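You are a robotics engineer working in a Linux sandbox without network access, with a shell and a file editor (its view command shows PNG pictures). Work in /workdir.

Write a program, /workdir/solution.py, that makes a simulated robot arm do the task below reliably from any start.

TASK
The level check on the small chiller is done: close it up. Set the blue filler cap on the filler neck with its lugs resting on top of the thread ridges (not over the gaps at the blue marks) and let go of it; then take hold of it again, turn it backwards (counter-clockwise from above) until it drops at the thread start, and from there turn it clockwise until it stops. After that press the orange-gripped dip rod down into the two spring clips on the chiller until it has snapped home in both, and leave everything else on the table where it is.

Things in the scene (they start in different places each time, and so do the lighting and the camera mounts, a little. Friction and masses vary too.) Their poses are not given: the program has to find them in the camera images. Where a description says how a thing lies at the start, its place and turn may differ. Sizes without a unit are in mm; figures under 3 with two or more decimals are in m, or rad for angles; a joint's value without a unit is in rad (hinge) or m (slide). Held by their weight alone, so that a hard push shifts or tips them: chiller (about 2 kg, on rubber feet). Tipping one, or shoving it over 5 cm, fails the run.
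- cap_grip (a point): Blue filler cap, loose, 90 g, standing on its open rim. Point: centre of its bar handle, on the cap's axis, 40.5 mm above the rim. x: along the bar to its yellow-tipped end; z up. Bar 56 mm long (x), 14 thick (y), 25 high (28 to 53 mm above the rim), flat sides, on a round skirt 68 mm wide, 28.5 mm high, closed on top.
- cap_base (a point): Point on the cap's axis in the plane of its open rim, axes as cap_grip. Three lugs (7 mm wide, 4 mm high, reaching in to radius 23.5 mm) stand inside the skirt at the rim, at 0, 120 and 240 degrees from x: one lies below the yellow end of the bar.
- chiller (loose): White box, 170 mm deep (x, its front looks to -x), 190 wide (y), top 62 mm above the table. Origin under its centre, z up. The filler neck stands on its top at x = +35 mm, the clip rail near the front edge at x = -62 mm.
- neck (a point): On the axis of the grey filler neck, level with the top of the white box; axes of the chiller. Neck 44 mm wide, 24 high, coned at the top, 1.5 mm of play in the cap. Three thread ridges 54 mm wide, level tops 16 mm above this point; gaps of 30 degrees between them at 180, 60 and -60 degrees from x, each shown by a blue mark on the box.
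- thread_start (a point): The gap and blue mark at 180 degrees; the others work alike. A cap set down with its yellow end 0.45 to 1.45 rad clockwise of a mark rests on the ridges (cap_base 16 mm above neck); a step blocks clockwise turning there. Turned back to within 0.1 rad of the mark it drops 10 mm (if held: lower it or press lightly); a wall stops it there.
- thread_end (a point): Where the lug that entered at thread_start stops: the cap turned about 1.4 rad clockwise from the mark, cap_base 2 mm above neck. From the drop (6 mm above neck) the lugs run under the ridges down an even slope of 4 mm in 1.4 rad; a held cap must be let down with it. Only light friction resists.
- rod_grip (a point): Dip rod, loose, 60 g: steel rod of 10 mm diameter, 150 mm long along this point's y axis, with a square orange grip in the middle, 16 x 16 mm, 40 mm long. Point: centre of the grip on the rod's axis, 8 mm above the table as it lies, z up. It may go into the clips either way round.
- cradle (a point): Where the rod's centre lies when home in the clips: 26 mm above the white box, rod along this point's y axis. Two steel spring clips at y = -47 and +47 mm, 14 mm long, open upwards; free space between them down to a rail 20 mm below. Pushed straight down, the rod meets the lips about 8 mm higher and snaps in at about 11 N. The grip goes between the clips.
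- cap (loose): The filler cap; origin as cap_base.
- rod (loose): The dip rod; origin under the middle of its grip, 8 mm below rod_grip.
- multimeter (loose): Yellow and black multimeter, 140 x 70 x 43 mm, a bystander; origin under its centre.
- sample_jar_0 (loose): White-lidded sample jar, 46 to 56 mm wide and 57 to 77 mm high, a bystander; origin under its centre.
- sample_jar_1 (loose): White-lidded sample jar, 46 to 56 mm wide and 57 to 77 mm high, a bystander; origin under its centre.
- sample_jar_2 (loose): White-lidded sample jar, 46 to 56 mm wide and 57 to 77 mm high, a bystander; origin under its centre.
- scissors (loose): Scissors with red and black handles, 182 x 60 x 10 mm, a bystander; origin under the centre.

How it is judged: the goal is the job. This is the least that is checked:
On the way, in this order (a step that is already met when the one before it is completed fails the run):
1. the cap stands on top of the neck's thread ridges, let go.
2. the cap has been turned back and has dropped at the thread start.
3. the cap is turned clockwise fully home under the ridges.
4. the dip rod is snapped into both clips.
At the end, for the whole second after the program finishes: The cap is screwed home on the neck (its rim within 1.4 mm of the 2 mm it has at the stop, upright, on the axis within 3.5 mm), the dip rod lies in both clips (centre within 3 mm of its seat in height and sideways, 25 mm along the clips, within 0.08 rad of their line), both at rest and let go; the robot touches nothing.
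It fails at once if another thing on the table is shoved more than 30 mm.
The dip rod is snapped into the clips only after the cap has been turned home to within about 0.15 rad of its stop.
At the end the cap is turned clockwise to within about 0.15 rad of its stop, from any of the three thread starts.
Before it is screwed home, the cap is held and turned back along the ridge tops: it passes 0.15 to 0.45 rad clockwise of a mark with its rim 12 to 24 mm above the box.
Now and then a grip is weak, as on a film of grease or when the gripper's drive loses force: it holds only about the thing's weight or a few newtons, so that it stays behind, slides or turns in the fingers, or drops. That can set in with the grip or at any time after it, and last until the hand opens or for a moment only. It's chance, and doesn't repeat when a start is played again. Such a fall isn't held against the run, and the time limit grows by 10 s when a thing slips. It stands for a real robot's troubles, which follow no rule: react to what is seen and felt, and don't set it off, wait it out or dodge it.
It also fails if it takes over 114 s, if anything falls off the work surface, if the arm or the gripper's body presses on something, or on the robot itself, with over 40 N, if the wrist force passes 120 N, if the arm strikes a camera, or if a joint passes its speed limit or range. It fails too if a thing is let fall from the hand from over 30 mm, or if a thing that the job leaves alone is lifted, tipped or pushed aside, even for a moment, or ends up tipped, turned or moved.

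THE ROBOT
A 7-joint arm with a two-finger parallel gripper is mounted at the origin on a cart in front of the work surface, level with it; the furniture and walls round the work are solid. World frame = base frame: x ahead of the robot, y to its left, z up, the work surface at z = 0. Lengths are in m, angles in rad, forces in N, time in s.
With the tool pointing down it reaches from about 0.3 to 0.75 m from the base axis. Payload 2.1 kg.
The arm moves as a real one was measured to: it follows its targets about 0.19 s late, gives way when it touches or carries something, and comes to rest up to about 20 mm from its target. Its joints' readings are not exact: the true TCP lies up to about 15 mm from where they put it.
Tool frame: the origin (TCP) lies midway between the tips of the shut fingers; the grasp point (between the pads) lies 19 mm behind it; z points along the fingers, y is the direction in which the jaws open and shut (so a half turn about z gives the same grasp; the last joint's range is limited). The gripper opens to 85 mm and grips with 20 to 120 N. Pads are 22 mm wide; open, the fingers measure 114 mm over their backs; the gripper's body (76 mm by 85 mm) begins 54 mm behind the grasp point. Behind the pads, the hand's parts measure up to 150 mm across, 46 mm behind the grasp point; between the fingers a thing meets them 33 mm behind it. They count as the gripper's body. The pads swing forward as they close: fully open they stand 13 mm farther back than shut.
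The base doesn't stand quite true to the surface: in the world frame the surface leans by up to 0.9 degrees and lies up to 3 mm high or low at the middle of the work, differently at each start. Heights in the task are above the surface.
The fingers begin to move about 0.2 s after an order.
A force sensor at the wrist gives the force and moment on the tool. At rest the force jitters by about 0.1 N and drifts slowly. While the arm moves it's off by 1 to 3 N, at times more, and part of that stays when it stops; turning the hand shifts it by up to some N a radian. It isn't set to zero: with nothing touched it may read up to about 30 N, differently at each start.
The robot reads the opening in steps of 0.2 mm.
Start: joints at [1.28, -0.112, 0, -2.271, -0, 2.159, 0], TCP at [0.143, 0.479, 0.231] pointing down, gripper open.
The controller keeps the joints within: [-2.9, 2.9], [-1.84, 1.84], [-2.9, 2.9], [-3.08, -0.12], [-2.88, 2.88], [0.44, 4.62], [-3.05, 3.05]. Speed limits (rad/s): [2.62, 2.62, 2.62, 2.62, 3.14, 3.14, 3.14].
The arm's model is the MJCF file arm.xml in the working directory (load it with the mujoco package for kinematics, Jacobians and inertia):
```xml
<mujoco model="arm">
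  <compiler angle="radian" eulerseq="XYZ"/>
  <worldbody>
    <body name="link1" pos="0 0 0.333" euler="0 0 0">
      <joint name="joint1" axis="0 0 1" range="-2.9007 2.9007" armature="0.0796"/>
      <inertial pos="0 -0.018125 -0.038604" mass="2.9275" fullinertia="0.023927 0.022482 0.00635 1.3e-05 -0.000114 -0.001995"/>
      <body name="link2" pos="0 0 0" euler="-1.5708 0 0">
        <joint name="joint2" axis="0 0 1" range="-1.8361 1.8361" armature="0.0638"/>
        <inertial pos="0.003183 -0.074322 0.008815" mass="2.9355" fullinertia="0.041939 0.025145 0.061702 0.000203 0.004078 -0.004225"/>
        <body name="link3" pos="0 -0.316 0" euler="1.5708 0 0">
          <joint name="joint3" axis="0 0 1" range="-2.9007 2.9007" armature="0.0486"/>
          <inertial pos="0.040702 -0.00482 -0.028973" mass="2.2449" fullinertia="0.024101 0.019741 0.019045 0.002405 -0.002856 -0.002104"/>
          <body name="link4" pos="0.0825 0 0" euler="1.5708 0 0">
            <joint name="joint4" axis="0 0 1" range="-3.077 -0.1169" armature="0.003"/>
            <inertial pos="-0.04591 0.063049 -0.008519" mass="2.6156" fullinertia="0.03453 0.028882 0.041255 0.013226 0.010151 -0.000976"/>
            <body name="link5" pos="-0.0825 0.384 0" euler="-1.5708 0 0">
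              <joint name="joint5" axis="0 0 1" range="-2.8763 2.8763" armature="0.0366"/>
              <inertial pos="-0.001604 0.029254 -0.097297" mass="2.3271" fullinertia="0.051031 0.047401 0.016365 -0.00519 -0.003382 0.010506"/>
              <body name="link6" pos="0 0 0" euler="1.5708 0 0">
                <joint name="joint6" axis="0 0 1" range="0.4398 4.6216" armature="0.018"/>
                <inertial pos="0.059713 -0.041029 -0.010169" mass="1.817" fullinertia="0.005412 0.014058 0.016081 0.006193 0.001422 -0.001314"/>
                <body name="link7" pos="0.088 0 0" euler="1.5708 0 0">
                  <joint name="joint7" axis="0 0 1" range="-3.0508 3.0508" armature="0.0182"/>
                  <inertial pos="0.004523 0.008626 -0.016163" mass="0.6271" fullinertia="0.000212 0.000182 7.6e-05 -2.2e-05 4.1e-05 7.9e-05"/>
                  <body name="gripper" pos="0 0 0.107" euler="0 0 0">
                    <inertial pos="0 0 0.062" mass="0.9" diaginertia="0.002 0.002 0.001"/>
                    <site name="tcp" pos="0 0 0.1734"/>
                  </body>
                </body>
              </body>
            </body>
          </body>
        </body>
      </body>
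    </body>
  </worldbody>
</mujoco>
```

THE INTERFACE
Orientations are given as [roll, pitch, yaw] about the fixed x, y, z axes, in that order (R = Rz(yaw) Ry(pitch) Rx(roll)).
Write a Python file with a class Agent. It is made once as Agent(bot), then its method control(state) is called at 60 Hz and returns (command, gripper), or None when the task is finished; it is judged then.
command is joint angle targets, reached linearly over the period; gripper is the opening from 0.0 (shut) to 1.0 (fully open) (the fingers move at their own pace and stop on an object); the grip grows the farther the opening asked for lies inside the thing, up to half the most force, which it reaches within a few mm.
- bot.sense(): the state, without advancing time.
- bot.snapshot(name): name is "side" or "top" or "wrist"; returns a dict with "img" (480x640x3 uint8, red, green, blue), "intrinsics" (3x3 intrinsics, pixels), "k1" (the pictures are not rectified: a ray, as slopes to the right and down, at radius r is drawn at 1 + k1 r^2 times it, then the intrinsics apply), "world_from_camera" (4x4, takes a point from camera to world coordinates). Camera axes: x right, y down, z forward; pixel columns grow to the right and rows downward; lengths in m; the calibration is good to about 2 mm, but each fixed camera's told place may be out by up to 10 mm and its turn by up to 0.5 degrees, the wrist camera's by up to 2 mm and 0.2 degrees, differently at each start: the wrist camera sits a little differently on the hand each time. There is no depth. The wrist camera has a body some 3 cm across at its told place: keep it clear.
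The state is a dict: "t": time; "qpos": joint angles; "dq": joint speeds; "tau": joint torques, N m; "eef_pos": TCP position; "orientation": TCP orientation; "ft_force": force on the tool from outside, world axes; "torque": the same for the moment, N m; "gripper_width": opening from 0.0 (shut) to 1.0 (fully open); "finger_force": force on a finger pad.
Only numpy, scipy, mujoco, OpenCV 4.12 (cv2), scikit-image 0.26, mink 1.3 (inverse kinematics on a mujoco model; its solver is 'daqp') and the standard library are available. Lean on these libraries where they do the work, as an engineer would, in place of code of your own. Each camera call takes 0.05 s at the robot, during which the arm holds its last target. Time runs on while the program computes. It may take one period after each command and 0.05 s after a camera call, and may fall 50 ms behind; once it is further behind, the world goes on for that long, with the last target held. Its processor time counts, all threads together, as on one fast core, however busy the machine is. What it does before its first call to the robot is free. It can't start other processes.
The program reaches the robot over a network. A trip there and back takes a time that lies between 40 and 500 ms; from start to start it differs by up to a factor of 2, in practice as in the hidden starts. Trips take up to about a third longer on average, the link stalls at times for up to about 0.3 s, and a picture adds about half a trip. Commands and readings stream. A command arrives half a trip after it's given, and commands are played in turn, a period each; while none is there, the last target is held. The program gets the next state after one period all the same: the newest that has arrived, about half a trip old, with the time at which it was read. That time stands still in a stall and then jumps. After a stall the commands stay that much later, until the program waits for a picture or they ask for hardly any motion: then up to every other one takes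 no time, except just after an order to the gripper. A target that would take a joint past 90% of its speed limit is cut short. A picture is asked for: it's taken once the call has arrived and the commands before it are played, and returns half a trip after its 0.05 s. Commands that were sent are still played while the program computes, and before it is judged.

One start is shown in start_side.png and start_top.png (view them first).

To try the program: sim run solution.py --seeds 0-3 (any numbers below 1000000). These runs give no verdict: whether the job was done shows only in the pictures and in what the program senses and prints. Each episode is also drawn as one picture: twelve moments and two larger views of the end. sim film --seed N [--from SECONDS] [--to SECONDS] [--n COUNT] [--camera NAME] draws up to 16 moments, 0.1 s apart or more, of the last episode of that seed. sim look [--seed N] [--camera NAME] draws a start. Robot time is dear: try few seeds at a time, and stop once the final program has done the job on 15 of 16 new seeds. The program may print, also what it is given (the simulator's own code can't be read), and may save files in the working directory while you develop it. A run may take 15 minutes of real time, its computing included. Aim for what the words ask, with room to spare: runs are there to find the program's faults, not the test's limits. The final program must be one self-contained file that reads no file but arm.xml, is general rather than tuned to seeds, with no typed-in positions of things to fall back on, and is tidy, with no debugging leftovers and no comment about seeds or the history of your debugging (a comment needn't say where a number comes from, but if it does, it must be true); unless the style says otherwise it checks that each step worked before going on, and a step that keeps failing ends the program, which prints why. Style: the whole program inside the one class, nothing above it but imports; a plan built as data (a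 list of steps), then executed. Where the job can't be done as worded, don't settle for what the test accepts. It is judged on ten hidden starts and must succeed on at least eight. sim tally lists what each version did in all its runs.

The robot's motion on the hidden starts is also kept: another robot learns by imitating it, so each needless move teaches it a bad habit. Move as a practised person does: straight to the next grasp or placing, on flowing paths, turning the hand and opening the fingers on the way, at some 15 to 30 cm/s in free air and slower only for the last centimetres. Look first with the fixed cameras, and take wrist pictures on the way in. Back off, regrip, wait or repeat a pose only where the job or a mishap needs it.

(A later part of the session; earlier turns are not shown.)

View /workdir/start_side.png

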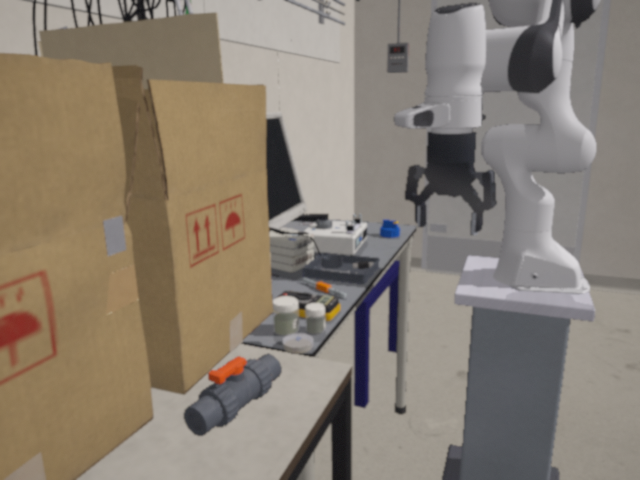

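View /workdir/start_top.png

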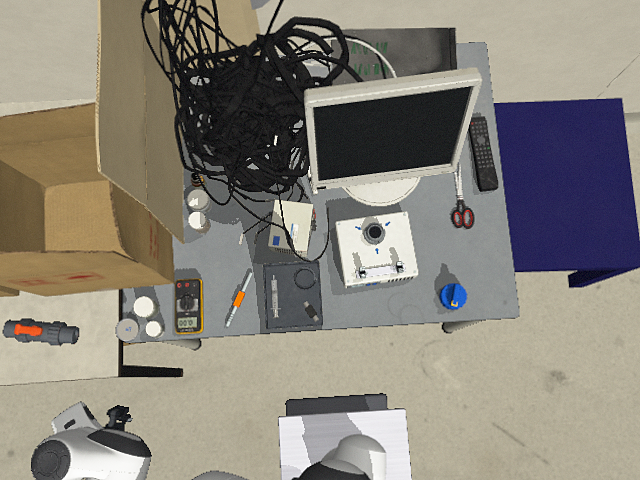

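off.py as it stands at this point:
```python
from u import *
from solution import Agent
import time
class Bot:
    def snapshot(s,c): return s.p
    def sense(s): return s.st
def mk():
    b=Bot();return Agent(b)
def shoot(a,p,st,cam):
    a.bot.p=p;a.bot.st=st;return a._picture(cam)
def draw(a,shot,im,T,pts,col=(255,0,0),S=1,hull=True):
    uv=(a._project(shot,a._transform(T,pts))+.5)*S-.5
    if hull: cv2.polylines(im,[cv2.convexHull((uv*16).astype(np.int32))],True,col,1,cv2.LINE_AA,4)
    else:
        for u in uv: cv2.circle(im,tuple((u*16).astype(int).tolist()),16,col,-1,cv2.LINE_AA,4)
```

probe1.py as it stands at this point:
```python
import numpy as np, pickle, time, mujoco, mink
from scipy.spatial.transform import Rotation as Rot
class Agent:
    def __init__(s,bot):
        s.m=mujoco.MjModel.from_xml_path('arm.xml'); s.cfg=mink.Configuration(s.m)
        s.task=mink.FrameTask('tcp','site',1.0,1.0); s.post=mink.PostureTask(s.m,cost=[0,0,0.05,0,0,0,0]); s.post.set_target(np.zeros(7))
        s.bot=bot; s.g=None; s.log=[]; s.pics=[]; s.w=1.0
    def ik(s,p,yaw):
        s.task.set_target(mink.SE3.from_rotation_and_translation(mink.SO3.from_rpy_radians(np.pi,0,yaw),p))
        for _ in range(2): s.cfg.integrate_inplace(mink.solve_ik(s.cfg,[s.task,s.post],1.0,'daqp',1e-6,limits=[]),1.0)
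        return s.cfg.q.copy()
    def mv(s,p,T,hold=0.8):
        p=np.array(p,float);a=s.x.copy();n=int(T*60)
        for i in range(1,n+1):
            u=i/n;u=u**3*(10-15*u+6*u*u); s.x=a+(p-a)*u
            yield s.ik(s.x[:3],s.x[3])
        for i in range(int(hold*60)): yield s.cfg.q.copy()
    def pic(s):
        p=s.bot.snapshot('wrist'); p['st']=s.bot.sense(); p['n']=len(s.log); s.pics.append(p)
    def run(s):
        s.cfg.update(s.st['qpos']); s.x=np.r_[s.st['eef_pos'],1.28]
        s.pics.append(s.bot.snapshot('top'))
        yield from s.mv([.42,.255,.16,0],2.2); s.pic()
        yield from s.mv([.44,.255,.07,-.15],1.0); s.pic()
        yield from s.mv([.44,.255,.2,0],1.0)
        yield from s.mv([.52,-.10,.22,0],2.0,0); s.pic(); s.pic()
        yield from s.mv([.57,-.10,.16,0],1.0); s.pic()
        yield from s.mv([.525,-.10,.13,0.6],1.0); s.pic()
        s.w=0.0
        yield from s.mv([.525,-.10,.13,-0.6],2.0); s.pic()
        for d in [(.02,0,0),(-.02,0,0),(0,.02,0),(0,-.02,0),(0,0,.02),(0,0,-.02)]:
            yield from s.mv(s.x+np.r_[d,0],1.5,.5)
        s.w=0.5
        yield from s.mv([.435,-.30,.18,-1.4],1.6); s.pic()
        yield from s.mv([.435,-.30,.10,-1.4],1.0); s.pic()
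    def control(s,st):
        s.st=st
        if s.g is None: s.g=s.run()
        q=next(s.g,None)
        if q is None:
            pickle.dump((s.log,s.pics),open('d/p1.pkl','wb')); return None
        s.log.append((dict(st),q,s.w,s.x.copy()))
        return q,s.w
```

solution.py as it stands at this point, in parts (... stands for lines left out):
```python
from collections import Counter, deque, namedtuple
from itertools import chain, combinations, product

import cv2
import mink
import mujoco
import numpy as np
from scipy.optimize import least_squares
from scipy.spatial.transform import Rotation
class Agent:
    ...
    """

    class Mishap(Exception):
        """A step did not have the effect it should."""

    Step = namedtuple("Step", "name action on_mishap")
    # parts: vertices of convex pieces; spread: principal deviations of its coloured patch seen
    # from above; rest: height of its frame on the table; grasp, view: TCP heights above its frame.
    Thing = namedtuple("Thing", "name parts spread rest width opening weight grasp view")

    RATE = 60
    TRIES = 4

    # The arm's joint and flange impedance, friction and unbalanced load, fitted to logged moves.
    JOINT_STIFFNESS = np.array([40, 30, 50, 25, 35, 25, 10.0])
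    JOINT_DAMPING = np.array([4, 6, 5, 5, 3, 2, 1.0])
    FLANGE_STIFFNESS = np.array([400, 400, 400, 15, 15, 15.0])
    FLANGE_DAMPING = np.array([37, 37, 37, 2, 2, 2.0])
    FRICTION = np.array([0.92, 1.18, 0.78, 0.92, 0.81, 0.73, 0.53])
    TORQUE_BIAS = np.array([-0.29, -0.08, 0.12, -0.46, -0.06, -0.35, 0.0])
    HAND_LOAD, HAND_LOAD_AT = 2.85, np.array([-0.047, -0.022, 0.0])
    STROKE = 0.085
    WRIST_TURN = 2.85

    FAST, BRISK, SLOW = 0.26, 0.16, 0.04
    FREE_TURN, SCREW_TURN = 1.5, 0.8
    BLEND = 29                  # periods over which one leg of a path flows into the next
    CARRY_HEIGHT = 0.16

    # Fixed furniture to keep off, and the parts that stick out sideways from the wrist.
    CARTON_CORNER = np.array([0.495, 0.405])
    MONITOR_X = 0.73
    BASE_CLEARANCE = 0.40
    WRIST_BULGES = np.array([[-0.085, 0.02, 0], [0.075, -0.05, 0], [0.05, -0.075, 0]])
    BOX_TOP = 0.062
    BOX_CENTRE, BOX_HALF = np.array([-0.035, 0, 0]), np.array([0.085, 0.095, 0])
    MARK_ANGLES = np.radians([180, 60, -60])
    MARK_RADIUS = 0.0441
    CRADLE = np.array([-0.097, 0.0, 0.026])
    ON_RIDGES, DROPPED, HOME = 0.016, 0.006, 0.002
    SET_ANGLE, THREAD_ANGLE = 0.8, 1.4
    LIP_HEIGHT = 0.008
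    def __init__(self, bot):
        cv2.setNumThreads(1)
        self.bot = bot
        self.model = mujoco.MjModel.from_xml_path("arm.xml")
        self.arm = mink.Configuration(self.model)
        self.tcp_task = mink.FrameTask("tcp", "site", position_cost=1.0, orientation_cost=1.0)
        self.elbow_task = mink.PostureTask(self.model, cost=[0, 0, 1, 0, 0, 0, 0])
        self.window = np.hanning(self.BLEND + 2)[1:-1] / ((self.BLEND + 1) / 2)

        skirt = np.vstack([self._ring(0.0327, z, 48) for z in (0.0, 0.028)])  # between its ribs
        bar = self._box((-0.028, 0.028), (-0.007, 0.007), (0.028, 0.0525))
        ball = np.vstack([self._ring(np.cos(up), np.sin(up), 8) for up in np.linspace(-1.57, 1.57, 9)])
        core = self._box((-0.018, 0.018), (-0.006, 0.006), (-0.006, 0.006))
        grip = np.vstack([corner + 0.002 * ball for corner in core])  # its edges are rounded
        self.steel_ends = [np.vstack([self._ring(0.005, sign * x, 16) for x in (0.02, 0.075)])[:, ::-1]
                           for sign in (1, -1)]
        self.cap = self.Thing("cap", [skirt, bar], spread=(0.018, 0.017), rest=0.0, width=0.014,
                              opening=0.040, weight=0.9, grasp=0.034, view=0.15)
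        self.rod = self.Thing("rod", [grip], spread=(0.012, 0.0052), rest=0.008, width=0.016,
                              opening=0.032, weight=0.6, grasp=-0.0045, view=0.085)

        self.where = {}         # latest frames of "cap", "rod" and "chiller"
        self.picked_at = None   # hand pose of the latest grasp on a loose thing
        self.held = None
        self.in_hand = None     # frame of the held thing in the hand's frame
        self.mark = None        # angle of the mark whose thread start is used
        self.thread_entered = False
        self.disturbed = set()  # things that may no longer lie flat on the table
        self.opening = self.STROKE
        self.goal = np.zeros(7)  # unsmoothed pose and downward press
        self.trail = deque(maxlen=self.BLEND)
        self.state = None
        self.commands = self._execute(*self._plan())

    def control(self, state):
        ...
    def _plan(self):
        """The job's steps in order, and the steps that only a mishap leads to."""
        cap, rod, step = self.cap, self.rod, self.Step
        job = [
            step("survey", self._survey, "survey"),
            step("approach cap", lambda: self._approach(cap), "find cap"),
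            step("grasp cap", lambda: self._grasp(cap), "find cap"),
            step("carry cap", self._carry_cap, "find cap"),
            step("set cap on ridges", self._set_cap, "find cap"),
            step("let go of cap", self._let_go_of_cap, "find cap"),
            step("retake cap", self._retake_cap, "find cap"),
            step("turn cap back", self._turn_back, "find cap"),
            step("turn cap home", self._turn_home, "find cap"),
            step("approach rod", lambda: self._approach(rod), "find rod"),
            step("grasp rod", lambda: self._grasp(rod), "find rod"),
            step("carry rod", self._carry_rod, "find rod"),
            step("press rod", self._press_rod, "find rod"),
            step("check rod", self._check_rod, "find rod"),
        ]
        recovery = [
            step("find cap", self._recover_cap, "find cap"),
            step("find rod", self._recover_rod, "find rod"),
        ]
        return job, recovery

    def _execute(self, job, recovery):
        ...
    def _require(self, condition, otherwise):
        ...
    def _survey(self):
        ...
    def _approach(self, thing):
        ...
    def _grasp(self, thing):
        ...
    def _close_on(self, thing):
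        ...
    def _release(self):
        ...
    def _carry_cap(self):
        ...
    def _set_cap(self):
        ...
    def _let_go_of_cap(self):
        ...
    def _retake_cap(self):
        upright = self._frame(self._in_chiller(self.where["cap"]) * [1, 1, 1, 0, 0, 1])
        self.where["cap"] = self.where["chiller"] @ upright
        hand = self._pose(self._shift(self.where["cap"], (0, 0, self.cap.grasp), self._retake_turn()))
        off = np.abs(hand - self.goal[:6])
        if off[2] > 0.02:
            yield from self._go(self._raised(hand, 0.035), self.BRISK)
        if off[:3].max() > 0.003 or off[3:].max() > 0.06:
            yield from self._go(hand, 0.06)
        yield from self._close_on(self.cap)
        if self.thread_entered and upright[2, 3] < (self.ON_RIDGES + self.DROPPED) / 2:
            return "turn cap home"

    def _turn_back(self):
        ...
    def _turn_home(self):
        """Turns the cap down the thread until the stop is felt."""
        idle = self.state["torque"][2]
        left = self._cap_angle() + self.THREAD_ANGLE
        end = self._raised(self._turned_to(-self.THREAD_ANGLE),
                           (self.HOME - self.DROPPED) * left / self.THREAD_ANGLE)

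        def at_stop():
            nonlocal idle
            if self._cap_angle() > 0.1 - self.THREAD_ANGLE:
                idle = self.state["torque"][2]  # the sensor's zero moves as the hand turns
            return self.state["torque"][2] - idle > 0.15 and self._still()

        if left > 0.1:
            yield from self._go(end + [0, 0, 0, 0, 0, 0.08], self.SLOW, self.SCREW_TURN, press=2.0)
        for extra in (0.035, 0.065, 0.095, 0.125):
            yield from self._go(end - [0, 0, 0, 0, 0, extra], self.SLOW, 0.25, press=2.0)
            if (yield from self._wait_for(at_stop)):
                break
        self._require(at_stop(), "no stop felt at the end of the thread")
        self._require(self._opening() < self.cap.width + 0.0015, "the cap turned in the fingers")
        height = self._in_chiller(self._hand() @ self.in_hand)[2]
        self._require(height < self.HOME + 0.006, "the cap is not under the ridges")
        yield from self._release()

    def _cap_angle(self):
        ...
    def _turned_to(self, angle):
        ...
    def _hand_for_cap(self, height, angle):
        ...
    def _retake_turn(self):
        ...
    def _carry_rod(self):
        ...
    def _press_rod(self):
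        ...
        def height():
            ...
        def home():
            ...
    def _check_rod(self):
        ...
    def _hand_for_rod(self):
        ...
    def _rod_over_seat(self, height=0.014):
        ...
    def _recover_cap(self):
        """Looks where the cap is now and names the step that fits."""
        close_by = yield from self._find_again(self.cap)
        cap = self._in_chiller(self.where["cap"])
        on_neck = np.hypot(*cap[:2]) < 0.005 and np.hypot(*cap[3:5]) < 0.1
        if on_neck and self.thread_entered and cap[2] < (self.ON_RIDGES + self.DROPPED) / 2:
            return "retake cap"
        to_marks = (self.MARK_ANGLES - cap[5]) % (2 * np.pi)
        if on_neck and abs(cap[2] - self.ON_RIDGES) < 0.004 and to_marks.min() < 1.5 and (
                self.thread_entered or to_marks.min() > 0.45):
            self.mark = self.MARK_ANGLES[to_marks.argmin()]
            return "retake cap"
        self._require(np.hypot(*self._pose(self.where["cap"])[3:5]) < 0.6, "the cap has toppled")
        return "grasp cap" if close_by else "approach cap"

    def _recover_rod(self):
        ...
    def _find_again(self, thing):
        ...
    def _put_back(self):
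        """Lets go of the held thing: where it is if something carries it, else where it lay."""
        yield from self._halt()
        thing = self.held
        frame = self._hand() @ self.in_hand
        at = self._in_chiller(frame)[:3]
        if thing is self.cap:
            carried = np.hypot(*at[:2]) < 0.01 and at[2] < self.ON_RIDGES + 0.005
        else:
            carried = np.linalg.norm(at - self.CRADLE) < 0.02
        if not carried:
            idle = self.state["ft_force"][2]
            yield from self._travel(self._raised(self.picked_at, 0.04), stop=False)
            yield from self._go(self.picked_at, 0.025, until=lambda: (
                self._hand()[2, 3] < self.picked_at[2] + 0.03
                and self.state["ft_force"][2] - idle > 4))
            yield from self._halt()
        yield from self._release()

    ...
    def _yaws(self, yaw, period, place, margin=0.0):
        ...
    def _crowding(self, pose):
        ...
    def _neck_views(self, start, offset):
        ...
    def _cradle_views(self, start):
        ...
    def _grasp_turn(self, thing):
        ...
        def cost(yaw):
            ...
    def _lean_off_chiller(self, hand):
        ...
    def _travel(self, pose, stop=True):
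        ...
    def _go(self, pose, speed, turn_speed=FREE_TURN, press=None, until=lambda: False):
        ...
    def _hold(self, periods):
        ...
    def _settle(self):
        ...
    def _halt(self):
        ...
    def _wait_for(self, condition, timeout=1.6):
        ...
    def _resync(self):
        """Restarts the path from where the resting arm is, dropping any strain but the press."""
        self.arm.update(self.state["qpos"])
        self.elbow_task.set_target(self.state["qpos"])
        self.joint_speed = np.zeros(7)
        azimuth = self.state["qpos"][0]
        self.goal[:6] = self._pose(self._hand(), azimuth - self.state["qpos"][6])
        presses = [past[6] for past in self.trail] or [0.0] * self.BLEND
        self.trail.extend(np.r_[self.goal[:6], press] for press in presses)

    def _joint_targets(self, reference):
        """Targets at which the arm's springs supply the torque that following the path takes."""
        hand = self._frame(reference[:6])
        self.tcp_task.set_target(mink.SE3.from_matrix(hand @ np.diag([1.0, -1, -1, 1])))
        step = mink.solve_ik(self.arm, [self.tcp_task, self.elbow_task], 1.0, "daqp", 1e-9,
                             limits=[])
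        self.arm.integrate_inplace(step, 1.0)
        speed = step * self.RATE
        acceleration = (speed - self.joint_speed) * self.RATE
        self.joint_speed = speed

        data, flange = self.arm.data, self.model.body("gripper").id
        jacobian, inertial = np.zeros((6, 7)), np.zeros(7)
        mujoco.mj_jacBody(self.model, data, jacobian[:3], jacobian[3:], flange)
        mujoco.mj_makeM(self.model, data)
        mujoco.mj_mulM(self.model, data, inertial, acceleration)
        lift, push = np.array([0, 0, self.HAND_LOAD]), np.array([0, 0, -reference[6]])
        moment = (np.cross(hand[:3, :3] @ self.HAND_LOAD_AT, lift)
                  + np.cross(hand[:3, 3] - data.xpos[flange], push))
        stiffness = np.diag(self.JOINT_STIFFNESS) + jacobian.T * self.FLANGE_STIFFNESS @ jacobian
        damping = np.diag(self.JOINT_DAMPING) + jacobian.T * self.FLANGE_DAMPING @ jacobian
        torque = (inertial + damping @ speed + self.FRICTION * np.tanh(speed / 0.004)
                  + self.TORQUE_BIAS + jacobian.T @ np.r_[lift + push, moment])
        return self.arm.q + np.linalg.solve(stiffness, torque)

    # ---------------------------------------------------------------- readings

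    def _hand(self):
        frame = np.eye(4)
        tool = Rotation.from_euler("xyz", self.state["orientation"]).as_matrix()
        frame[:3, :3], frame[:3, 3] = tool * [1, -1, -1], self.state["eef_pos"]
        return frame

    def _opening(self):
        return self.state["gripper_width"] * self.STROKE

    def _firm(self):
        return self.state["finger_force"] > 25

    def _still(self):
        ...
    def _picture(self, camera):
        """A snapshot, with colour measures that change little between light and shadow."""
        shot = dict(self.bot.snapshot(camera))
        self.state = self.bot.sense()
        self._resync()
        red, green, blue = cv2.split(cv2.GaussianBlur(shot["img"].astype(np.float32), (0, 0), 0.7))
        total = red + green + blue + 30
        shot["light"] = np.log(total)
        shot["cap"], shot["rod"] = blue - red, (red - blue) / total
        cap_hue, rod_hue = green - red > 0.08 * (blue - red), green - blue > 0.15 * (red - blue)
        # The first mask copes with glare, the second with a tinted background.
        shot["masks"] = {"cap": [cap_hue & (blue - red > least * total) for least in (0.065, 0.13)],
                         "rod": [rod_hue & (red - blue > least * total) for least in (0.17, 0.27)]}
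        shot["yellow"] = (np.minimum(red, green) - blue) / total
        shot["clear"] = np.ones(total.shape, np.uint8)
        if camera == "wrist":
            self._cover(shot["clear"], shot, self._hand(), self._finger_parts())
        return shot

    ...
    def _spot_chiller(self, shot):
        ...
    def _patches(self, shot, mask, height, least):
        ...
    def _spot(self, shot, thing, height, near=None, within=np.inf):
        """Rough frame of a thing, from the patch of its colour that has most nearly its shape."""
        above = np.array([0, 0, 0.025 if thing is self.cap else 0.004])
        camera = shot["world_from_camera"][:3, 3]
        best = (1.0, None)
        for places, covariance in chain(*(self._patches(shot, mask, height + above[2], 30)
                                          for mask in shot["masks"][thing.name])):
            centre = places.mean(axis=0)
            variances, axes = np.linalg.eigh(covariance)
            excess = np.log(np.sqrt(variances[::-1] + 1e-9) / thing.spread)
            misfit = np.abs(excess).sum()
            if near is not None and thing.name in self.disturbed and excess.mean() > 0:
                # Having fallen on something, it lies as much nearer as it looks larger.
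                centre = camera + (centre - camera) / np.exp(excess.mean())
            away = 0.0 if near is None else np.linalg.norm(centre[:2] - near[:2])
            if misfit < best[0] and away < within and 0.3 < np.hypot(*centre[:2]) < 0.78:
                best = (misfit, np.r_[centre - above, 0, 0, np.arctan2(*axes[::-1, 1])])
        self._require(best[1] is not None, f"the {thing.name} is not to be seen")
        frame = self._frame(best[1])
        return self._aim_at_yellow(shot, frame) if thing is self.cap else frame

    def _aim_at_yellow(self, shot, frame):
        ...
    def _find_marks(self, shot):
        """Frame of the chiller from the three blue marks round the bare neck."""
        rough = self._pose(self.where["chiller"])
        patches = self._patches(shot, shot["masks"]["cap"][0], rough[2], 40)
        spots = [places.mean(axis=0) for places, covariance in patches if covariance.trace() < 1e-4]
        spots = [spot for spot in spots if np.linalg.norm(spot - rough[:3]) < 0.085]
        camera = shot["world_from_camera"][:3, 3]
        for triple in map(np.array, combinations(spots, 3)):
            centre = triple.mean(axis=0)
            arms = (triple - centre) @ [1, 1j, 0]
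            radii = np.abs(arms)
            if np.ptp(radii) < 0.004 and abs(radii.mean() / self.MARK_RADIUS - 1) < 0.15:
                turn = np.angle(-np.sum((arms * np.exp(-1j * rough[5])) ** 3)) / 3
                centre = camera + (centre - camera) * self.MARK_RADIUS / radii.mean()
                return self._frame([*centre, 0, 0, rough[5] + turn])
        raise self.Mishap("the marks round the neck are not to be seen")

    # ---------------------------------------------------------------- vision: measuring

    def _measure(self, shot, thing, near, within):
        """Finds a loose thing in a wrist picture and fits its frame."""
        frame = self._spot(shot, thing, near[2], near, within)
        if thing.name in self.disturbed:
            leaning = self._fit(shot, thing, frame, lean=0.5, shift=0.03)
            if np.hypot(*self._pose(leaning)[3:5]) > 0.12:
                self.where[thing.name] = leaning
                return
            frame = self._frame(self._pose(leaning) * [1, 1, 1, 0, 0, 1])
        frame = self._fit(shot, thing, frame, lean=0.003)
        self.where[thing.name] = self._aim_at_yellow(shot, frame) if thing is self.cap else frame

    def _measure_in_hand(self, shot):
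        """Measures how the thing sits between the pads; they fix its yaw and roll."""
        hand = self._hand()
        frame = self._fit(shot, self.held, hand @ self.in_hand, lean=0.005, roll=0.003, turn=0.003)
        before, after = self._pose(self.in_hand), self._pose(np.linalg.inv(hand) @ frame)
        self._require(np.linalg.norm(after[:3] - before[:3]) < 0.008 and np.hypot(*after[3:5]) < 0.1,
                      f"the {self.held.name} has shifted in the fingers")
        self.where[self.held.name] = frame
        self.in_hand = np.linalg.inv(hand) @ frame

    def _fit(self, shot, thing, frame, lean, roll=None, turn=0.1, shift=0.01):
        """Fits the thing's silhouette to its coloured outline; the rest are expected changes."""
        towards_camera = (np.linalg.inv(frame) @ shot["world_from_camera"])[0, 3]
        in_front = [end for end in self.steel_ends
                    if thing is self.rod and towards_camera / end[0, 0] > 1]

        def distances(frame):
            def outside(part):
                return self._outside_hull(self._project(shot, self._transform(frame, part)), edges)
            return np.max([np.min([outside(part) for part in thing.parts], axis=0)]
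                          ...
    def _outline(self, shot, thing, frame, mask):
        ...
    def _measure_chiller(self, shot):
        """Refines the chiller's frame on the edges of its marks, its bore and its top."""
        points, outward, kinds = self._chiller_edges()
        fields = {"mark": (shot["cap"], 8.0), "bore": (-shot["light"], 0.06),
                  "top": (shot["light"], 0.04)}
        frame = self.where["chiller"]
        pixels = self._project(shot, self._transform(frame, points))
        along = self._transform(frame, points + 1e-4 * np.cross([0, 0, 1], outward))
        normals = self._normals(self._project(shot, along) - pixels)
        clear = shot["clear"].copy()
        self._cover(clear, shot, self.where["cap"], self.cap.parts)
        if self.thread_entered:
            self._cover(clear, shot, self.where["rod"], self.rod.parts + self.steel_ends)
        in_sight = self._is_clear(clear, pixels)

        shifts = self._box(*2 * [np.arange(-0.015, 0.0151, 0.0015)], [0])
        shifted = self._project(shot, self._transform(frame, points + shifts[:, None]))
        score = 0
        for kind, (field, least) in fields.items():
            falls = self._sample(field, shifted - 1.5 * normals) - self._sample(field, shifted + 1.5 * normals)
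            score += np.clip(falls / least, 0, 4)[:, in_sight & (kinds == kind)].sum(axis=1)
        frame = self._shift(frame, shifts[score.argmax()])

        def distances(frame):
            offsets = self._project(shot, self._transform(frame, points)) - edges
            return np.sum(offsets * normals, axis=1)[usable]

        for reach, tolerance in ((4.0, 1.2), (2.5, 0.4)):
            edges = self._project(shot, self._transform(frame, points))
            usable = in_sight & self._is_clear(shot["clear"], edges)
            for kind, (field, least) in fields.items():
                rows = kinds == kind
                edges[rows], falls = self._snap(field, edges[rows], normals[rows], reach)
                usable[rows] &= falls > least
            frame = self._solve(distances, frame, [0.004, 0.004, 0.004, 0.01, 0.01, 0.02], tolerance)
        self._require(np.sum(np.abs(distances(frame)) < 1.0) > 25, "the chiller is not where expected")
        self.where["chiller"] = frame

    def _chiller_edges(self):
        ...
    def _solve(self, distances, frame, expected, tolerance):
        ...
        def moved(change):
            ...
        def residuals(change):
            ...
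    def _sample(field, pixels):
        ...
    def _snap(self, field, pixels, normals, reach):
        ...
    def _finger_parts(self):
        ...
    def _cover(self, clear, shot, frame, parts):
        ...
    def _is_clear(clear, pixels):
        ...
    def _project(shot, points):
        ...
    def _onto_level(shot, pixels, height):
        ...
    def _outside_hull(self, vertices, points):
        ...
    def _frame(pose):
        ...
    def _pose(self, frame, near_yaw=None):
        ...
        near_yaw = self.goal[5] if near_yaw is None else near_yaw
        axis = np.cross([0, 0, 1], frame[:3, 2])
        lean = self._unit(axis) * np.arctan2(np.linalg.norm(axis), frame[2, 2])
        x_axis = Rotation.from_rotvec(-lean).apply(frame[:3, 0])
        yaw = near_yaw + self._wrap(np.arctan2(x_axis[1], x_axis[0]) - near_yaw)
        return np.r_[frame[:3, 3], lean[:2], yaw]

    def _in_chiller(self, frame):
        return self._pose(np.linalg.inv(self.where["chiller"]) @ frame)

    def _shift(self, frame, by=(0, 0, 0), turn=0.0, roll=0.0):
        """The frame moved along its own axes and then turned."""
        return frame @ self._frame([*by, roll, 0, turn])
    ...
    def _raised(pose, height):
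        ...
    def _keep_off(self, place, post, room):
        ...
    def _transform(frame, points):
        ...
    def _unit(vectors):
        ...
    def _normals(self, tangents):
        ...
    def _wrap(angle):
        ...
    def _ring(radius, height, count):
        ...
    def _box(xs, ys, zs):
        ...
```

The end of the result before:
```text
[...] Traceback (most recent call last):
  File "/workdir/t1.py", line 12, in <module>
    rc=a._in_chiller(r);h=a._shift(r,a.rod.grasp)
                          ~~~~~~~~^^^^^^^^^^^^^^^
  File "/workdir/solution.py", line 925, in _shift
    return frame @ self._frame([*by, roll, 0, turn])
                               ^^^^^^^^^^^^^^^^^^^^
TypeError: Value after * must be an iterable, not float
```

```bash
cd /workdir; python - <<'E'
s=open('solution.py').read()
def rep(a,b):
    global s
    assert a in s,a
    s=s.replace(a,b)
rep('''        for places, covariance in chain(*(self._patches(shot, mask, height + above[2], 30)
                                          for mask in shot["masks"][thing.name])):
''','''        mask = shot["masks"][thing.name][-1]
        for places, covariance in self._patches(shot, mask, height + above[2], 30):
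''')
rep("chain, combinations","combinations");rep("(0.17, 0.27)","(0.17, 0.25)")
open('solution.py','w').write(s)
E
wc -l solution.py; grep -o 'def [a-z_]*' solution.py | sort | uniq -d
cat > t10.py <<'E'
from off import *
mm=lambda v:np.round(np.asarray(v)*1e3,1)
for f in sorted(glob.glob('d/r_*.pkl')):
    if '14065' in f: continue
    log,pics,ev=pickle.load(open(f,'rb'));k=f[4:12]
    for i,p in enumerate(pics):
        if not p['step'].startswith('let') or 'after' not in p: continue
        a=mk();a.where={n:v.copy() for n,v in p['after'].items()};s=shoot(a,p,p['st'],'wrist');H=a._hand();C=a.where['chiller']
        a._measure_chiller(s);d=a.where['chiller'][:3,3]-C[:3,3]
        o='%s yaw %5.2f neck err in hand frame %s world %s cap in neck %s'%(k,a.goal[5],mm(H[:3,:3].T@d),mm(d),mm(a._in_chiller(a.where['cap'])[:3]))
        for nm in('set cap on ridges','turn cap back','turn cap home'):
            L=[l for l in log if l[4]==nm];F=np.array([l[0]['ft_force'] for l in L]);F=F-F[0];M=np.array([l[0]['torque'][2] for l in L])
            o+=' | Fxy %.1f Fz %.1f..%.1f'%(np.hypot(*F[:,:2].T).max(),F[:,2].min(),F[:,2].max())
        ang=a._wrap(L[-1][0]['orientation'][2]-L[0][0]['orientation'][2]);print(o,'Mz %.2f turn %.3f'%(M[-1]-M[-90],ang))
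E
python t10.py
```

```text
958 solution.py
def distances
6c28a5e9 yaw -0.77 neck err in hand frame [-0.1 -1.5  2. ] world [-1.1 -1.   2. ] cap in neck [ 0.4  0.6 15.2] | Fxy 3.7 Fz -0.8..12.9 | Fxy 4.4 Fz -5.8..7.2 | Fxy 6.0 Fz -6.8..0.0 Mz 0.20 turn -1.444
85a8a596 yaw  1.43 neck err in hand frame [-0.  -1.8  0.5] world [ 1.7 -0.3  0.5] cap in neck [-0.9  0.9 16. ] | Fxy 4.4 Fz -0.6..15.2 | Fxy 5.8 Fz -7.6..3.2 | Fxy 2.7 Fz -8.0..0.0 Mz 0.24 turn -1.450
9e8df938 yaw  1.54 neck err in hand frame [-0.1 -1.1 -0.1] world [ 1.1 -0.2 -0.1] cap in neck [-0.4  1.1 16.2] | Fxy 3.4 Fz -0.4..13.0 | Fxy 4.7 Fz -5.3..8.0 | Fxy 3.6 Fz -7.5..0.0 Mz 0.20 turn -1.450
cf88c556 yaw  0.47 neck err in hand frame [-0.  -2.2  1.3] world [ 1.  -2.   1.3] cap in neck [-0.6  1.7 15.6] | Fxy 2.8 Fz -0.9..4.1 | Fxy 5.8 Fz -2.3..9.3 | Fxy 6.8 Fz -7.7..0.0 Mz 0.17 turn -1.456
e0a806d9 yaw -0.90 neck err in hand frame [ 1.  -1.3  1.8] world [-0.4 -1.6  1.8] cap in neck [-0.5  1.7 15.8] | Fxy 2.5 Fz -1.4..13.5 | Fxy 4.6 Fz -2.1..8.7 | Fxy 6.0 Fz -5.7..0.0 Mz 0.30 turn -1.450
fa8e04b8 yaw  1.38 neck err in hand frame [-0.2 -1.6 -0.2] world [ 1.5 -0.5 -0.2] cap in neck [-1.5  0.6 15.9] | Fxy 2.5 Fz -1.1..6.0 | Fxy 2.6 Fz -8.0..0.0 | Fxy 7.0 Fz -5.5..0.6 Mz 0.32 turn -1.444
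fb3f5ea5 yaw -0.78 neck err in hand frame [-0.3 -1.1  2.3] world [-1.  -0.6  2.3] cap in neck [-0.5  0.8 14.8] | Fxy 2.6 Fz -1.0..12.6 | Fxy 2.3 Fz -6.2..1.3 | Fxy 5.3 Fz -5.8..0.0 Mz 0.00 turn -1.457
```

```bash
cd /workdir; cat > t11.py <<'E'
from off import *
import mujoco
from scipy.optimize import least_squares
from scipy.spatial.transform import Rotation as Rot
m=mujoco.MjModel.from_xml_path('arm.xml');d=mujoco.MjData(m)
def fk(q):
    d.qpos[:]=q;mujoco.mj_kinematics(m,d);T=np.eye(4);T[:3,:3]=d.site_xmat[0].reshape(3,3)*[1,-1,-1];T[:3,3]=d.site_xpos[0];return T
runs=[]
for f in sorted(glob.glob('d/r_*.pkl')):
    if '14065' in f or '610b' in f: continue
    log,pics,ev=pickle.load(open(f,'rb'));obs=[];C=None
    for p in pics:
        if p['step'] in('carry cap','let go of cap','carry rod','check rod','approach rod') and 'after' in p and len(obs)<5:
            a=mk();a.where={n:v.copy() for n,v in p['after'].items()};s=shoot(a,p,p['st'],'wrist');a.thread_entered='rod' in p['step']
            if p['step']=='approach rod': continue
            try: a._measure_chiller(s);a._measure_chiller(s)
            except a.Mishap: continue
            obs.append((p['st']['qpos'],np.linalg.inv(fk(p['st']['qpos']))@a.where['chiller']));C=a.where['chiller']
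    runs.append((obs,C))
for f in ['d/p1.pkl']+sorted(glob.glob('d/p2*')):
    log,pics=pickle.load(open(f,'rb'));obs=[]
    for p in pics[1:]:
        a=mk();st=p['st'];s=shoot(a,pics[0],st,'top');a.where['chiller']=a._spot_chiller(s);a.where['cap']=a._spot(s,a.cap,0);s=shoot(a,p,st,'wrist')
        try: a.where['chiller']=a._find_marks(s);a._measure_chiller(s);a._measure_chiller(s)
        except a.Mishap as e: continue
        obs.append((st['qpos'],np.linalg.inv(fk(st['qpos']))@a.where['chiller']));C=a.where['chiller']
    runs.append((obs,C))
sg=np.array([.0005,.0005,.001,.005,.005,.002])
for name,free in(('none',[]),('j7',[6]),('all',range(7))):
    mask=np.zeros(7);mask[list(free)]=1
    def res(x):
        r=[x[:7]/.02]
        for k,(obs,C) in enumerate(runs):
            y=x[7+16*k:23+16*k];r+=[y[6:13]/.002,y[13:]/.001]
            for q,X in obs:
                E=np.linalg.inv(C@a._frame(y[:6]))@fk(q+x[:7]*mask+y[6:13])@a._frame(np.r_[y[13:],0,0,0])@X
                r.append(np.r_[E[:3,3],Rot.from_matrix(E[:3,:3]).as_rotvec()]/sg)
        return np.concatenate(r)
    s=least_squares(res,np.zeros(7+16*len(runs)),x_scale=1e-3,max_nfev=8);print(name,s.cost,len(s.fun),s.x[:7],'+-',np.sqrt(np.diag(np.linalg.inv(s.jac.T@s.jac)))[:7])
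E
python t11.py
```

```text
none 149.3709386205638 393 [0. 0. 0. 0. 0. 0. 0.] +- [0.02 0.02 0.02 0.02 0.02 0.02 0.02]
j7 79.96427246047563 393 [ 0.      0.      0.      0.      0.      0.     -0.0241] +- [0.02  0.02  0.02  0.02  0.02  0.02  0.002]
all 49.90589046073493 393 [-0.0046 -0.0074  0.0015 -0.0099  0.0028 -0.009  -0.0254] +- [0.02   0.0068 0.0039 0.0041 0.0023 0.0035 0.0033]
```

```bash
cd /workdir; python - <<'E'
s=open('solution.py').read()
def rep(a,b):
    global s
    assert a in s,a
    s=s.replace(a,b)
def between(a,b,new):
    global s
    i=s.index(a);j=s.index(b,i);s=s[:i]+new+s[j:]
rep("    STROKE = 0.085\n",'''    # True joint angles less their readings, fitted to wrist pictures taken from many poses.
    JOINT_OFFSETS = np.array([0, -0.007, 0, -0.01, 0.003, -0.009, -0.025])
    STROKE = 0.085
''')
rep('''        self.arm = mink.Configuration(self.model)
''','''        self.arm = mink.Configuration(self.model)      # where the path has the arm
        self.sensed = mink.Configuration(self.model)   # where the readings have it
''')
between("    def _hand(self):","    def _opening",'''    def _hand(self, offsets=JOINT_OFFSETS):
        self.sensed.update(self.state["qpos"] + offsets)
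        return self.sensed.get_transform_frame_to_world("tcp", "site").as_matrix() @ self.FLIP

''')
rep("hand @ np.diag([1.0, -1, -1, 1])","hand @ self.FLIP")
rep("    WRIST_TURN = 2.85\n","    WRIST_TURN = 2.85\n    FLIP = np.diag([1.0, -1, -1, 1])   # between the tool's frame and the hand's\n")
rep('''        self.arm.update(self.state["qpos"])
        self.elbow_task.set_target(self.state["qpos"])
        self.joint_speed = np.zeros(7)
        azimuth = self.state["qpos"][0]
        self.goal[:6] = self._pose(self._hand(), azimuth - self.state["qpos"][6])
''','''        joints = self.state["qpos"] + self.JOINT_OFFSETS
        self.arm.update(joints)
        self.elbow_task.set_target(joints)
        self.joint_speed = np.zeros(7)
        self.goal[:6] = self._pose(self._hand(), near_yaw=joints[0] - joints[6])
''')
rep("return self.arm.q + np.linalg","return self.arm.q - self.JOINT_OFFSETS + np.linalg")
rep('''            self._cover(shot["clear"], shot, self._hand(), self._finger_parts())
''','''            mount = np.linalg.inv(self._hand(offsets=0)) @ shot["world_from_camera"]
            shot["world_from_camera"] = self._hand() @ mount
            self._cover(shot["clear"], shot, self._hand(), self._finger_parts())
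''')
rep("self.state = None\n","self.joint_speed = np.zeros(7)\n        self.state = None\n")
rep("(0.035, 0.065, 0.095, 0.125)","(0.045, 0.08, 0.115)")
rep('''        self._cover(clear, shot, self.where["cap"], self.cap.parts)
        if self.thread_entered:
            self._cover(clear, shot, self.where["rod"], self.rod.parts + self.steel_ends)
''','''        for name, parts in (("cap", self.cap.parts), ("rod", self.rod.parts + self.steel_ends)):
            if np.linalg.norm(self.where[name][:2, 3] - frame[:2, 3]) < 0.15:
                self._cover(clear, shot, self.where[name], parts)
''')
between("    def _measure(self","    def _fit(",'''    def _measure(self, shot, thing, near, within):
        """Finds a loose thing in a wrist picture and fits its frame."""
        frame = self._spot(shot, thing, near[2], near, within)
        level = True
        if thing.name in self.disturbed:
            frame = self._fit(shot, thing, frame, lean=0.5, shift=0.03)
            if thing is self.rod:
                frame = self._shift(frame, roll=-np.arctan2(frame[2, 1], frame[2, 2]))
            level = self._lean(frame) < thing.doubt
        if level and not (thing is self.rod and thing.name in self.disturbed):
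            frame = self._fit(shot, thing, self._levelled(frame), lean=0.003)
        elif level:
            frame = self._levelled(frame)
        self.where[thing.name] = self._aim_at_yellow(shot, frame) if thing is self.cap else frame

    def _measure_in_hand(self, shot):
        """Measures how the thing sits between the pads, which fix its roll and yaw."""
        thing, hand = self.held, self._hand()
        expected = hand @ self.in_hand
        frame = self._fit(shot, thing, expected, lean=0.5, roll=0.003, turn=0.003)
        if self._lean(np.linalg.inv(hand) @ frame) < thing.doubt:
            frame = self._fit(shot, thing, expected, lean=0.005, roll=0.003, turn=0.003)
        self.where[thing.name], self.in_hand = frame, np.linalg.inv(hand) @ frame
        self._require(np.linalg.norm(frame[:3, 3] - expected[:3, 3]) < 0.008
                      and self._lean(self.in_hand) < 0.3, f"the {thing.name} has slid in the fingers")

''')
rep('''        level = True
        if thing.name in self.disturbed:
            frame = self._fit(shot, thing, frame, lean=0.5, shift=0.03)
            if thing is self.rod:
                frame = self._shift(frame, roll=-np.arctan2(frame[2, 1], frame[2, 2]))
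            level = self._lean(frame) < thing.doubt
        if level and not (thing is self.rod and thing.name in self.disturbed):
            frame = self._fit(shot, thing, self._levelled(frame), lean=0.003)
        elif level:
            frame = self._levelled(frame)
''','''        if thing.name in self.disturbed:
            frame = self._fit(shot, thing, frame, lean=0.5, shift=0.03)
        if self._lean(frame) < thing.doubt:
            frame = self._fit(shot, thing, self._levelled(frame), lean=0.003)
        elif thing is self.rod:  # the fingers square up its roll
            frame = self._shift(frame, roll=-np.arctan2(frame[2, 1], frame[2, 2]))
''')
rep('''    def _in_chiller(''','''    def _levelled(self, frame):
        return self._frame(self._pose(frame) * [1, 1, 1, 0, 0, 1])

    @staticmethod
    def _lean(frame):
        return np.arccos(np.clip(frame[2, 2], -1, 1))

    def _in_chiller(''')
rep('''self._frame(self._in_chiller(self.where["cap"]) * [1, 1, 1, 0, 0, 1])''','''self._levelled(np.linalg.inv(self.where["chiller"]) @ self.where["cap"])''')
rep('''np.hypot(*self._pose(self.where["cap"])[3:5]) < 0.6''','''self._lean(self.where["cap"]) < 0.6''')
rep("name parts spread rest width","name parts spread doubt rest width")
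rep('''    # from above; rest: height of its frame on the table; grasp, view: TCP heights above its frame.''','''    # from above; doubt: largest lean that a picture may show falsely; rest: height of its frame
    # on the table; grasp, view: heights of the TCP above its frame.''')
between("        self.cap = self.Thing","        self.where = {}",'''        self.cap = self.Thing("cap", [skirt, bar], spread=(0.018, 0.017), doubt=0.17, rest=0.0,
                              width=0.014, opening=0.040, weight=0.9, grasp=0.034, view=0.15)
        self.rod = self.Thing("rod", [grip], spread=(0.012, 0.0052), doubt=0.08, rest=0.008,
                              width=0.016, opening=0.032, weight=0.6, grasp=-0.0045, view=0.085)

''')
rep('''        if not carried:
            idle =''','''        if not carried:
            self.goal[6] = -thing.weight
            idle =''')
open('solution.py','w').write(s)
w=open('wrap.txt').read()
w=w.replace("        s.log.append((dict","""        c=s.inject(c)
        s.log.append((dict""")
w+='''    def inject(s,c):
        for f in FAULTS:
            if 'n' not in f and s.cur==f['step']:
                f['seen']=f.get('seen',0)+1
                if f['seen']>f['at']*60: f['n']=int(f['dur']*60); print('INJECT',s.state['t'],f)
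            if f.get('n',0)>0:
                f['n']-=1
                if c[1]>0: f['n']=0
                else: c=(c[0],f['w']/85)
        return c
'''
open('wrap.txt','w').write(w)
E
cat > go.sh <<'E'
cd /workdir; (cat solution.py wrap.txt; echo "FAULTS=[$2]") > dev.py; sim run dev.py --seeds $1 | grep -v 'drawn' | sed 's/(forces smoothed.*limit)//'
E
sh go.sh 8-13
```

```text
seed 8: ran (34.17 s, 0.28 s of it while the program computed)
  peaks : {'wrist_N': 27.19, 'joint_speed': 0.39}
  printed:
    32.6 s: the cap is home and the rod is in its clips.
    log 85a8a596 survey@0.0 approach_cap@0.7 grasp_cap@3.7 carry_cap@5.9 set_cap_on_ridges@9.1 let_go_of_cap@11.3 retake_cap@12.9 turn_cap_back@14.0 turn_cap_home@16.2 approach_rod@20.1 grasp_rod@23.2 carry_rod@25.2 press_rod@27.9 check_rod@30.9
seed 9: ran (33.52 s, 0.38 s of it while the program computed)
  peaks : {'wrist_N': 27.96, 'joint_speed': 0.58}
  printed:
    31.9 s: the cap is home and the rod is in its clips.
    log 610bcd47 survey@0.0 approach_cap@0.6 grasp_cap@3.7 carry_cap@5.9 set_cap_on_ridges@9.8 let_go_of_cap@11.8 retake_cap@13.3 turn_cap_back@14.5 turn_cap_home@16.6 approach_rod@20.4 grasp_rod@22.9 carry_rod@24.8 press_rod@27.5 check_rod@30.4
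seed 10: ran (37.36 s, 0.38 s of it while the program computed)
  peaks : {'wrist_N': 29.68, 'joint_speed': 0.52}
  printed:
    35.8 s: the cap is home and the rod is in its clips.
    log b1f6dc68 survey@0.0 approach_cap@0.6 grasp_cap@5.3 carry_cap@7.4 set_cap_on_ridges@11.3 let_go_of_cap@13.4 retake_cap@14.8 turn_cap_back@15.8 turn_cap_home@18.4 approach_rod@22.1 grasp_rod@25.8 carry_rod@27.7 press_rod@31.2 check_rod@34.3
seed 11: ran (29.97 s, 0.28 s of it while the program computed)
  peaks : {'wrist_N': 29.58, 'joint_speed': 0.52}
  printed:
    28.5 s: the cap is home and the rod is in its clips.
    log 71709e5e survey@0.0 approach_cap@0.4 grasp_cap@2.8 carry_cap@4.9 set_cap_on_ridges@8.2 let_go_of_cap@10.2 retake_cap@11.4 turn_cap_back@12.3 turn_cap_home@14.3 approach_rod@18.1 grasp_rod@20.2 carry_rod@22.0 press_rod@24.4 check_rod@27.2
seed 12: ran (36.86 s, 0.38 s of it while the program computed)
  peaks : {'wrist_N': 26.78, 'joint_speed': 0.57}
  printed:
    12.6 s, set cap on ridges: the cap did not come to rest on the ridges
    35.3 s: the cap is home and the rod is in its clips.
    log f3352430 survey@0.0 approach_cap@0.4 grasp_cap@4.8 carry_cap@6.7 set_cap_on_ridges@9.0 find_cap@12.6 retake_cap@16.1 turn_cap_back@17.9 turn_cap_home@19.9 approach_rod@23.6 grasp_rod@26.4 carry_rod@28.1 press_rod@31.1 check_rod@34.0
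seed 13: ran (36.97 s, 0.26 s of it while the program computed)
  peaks : {'wrist_N': 27.26, 'joint_speed': 0.32}
  printed:
    35.4 s: the cap is home and the rod is in its clips.
    log 4f977d11 survey@0.0 approach_cap@0.6 grasp_cap@5.8 carry_cap@8.0 set_cap_on_ridges@11.0 let_go_of_cap@13.2 retake_cap@14.8 turn_cap_back@15.9 turn_cap_home@18.2 approach_rod@22.1 grasp_rod@25.3 carry_rod@27.2 press_rod@30.8 check_rod@33.8
6 run
```

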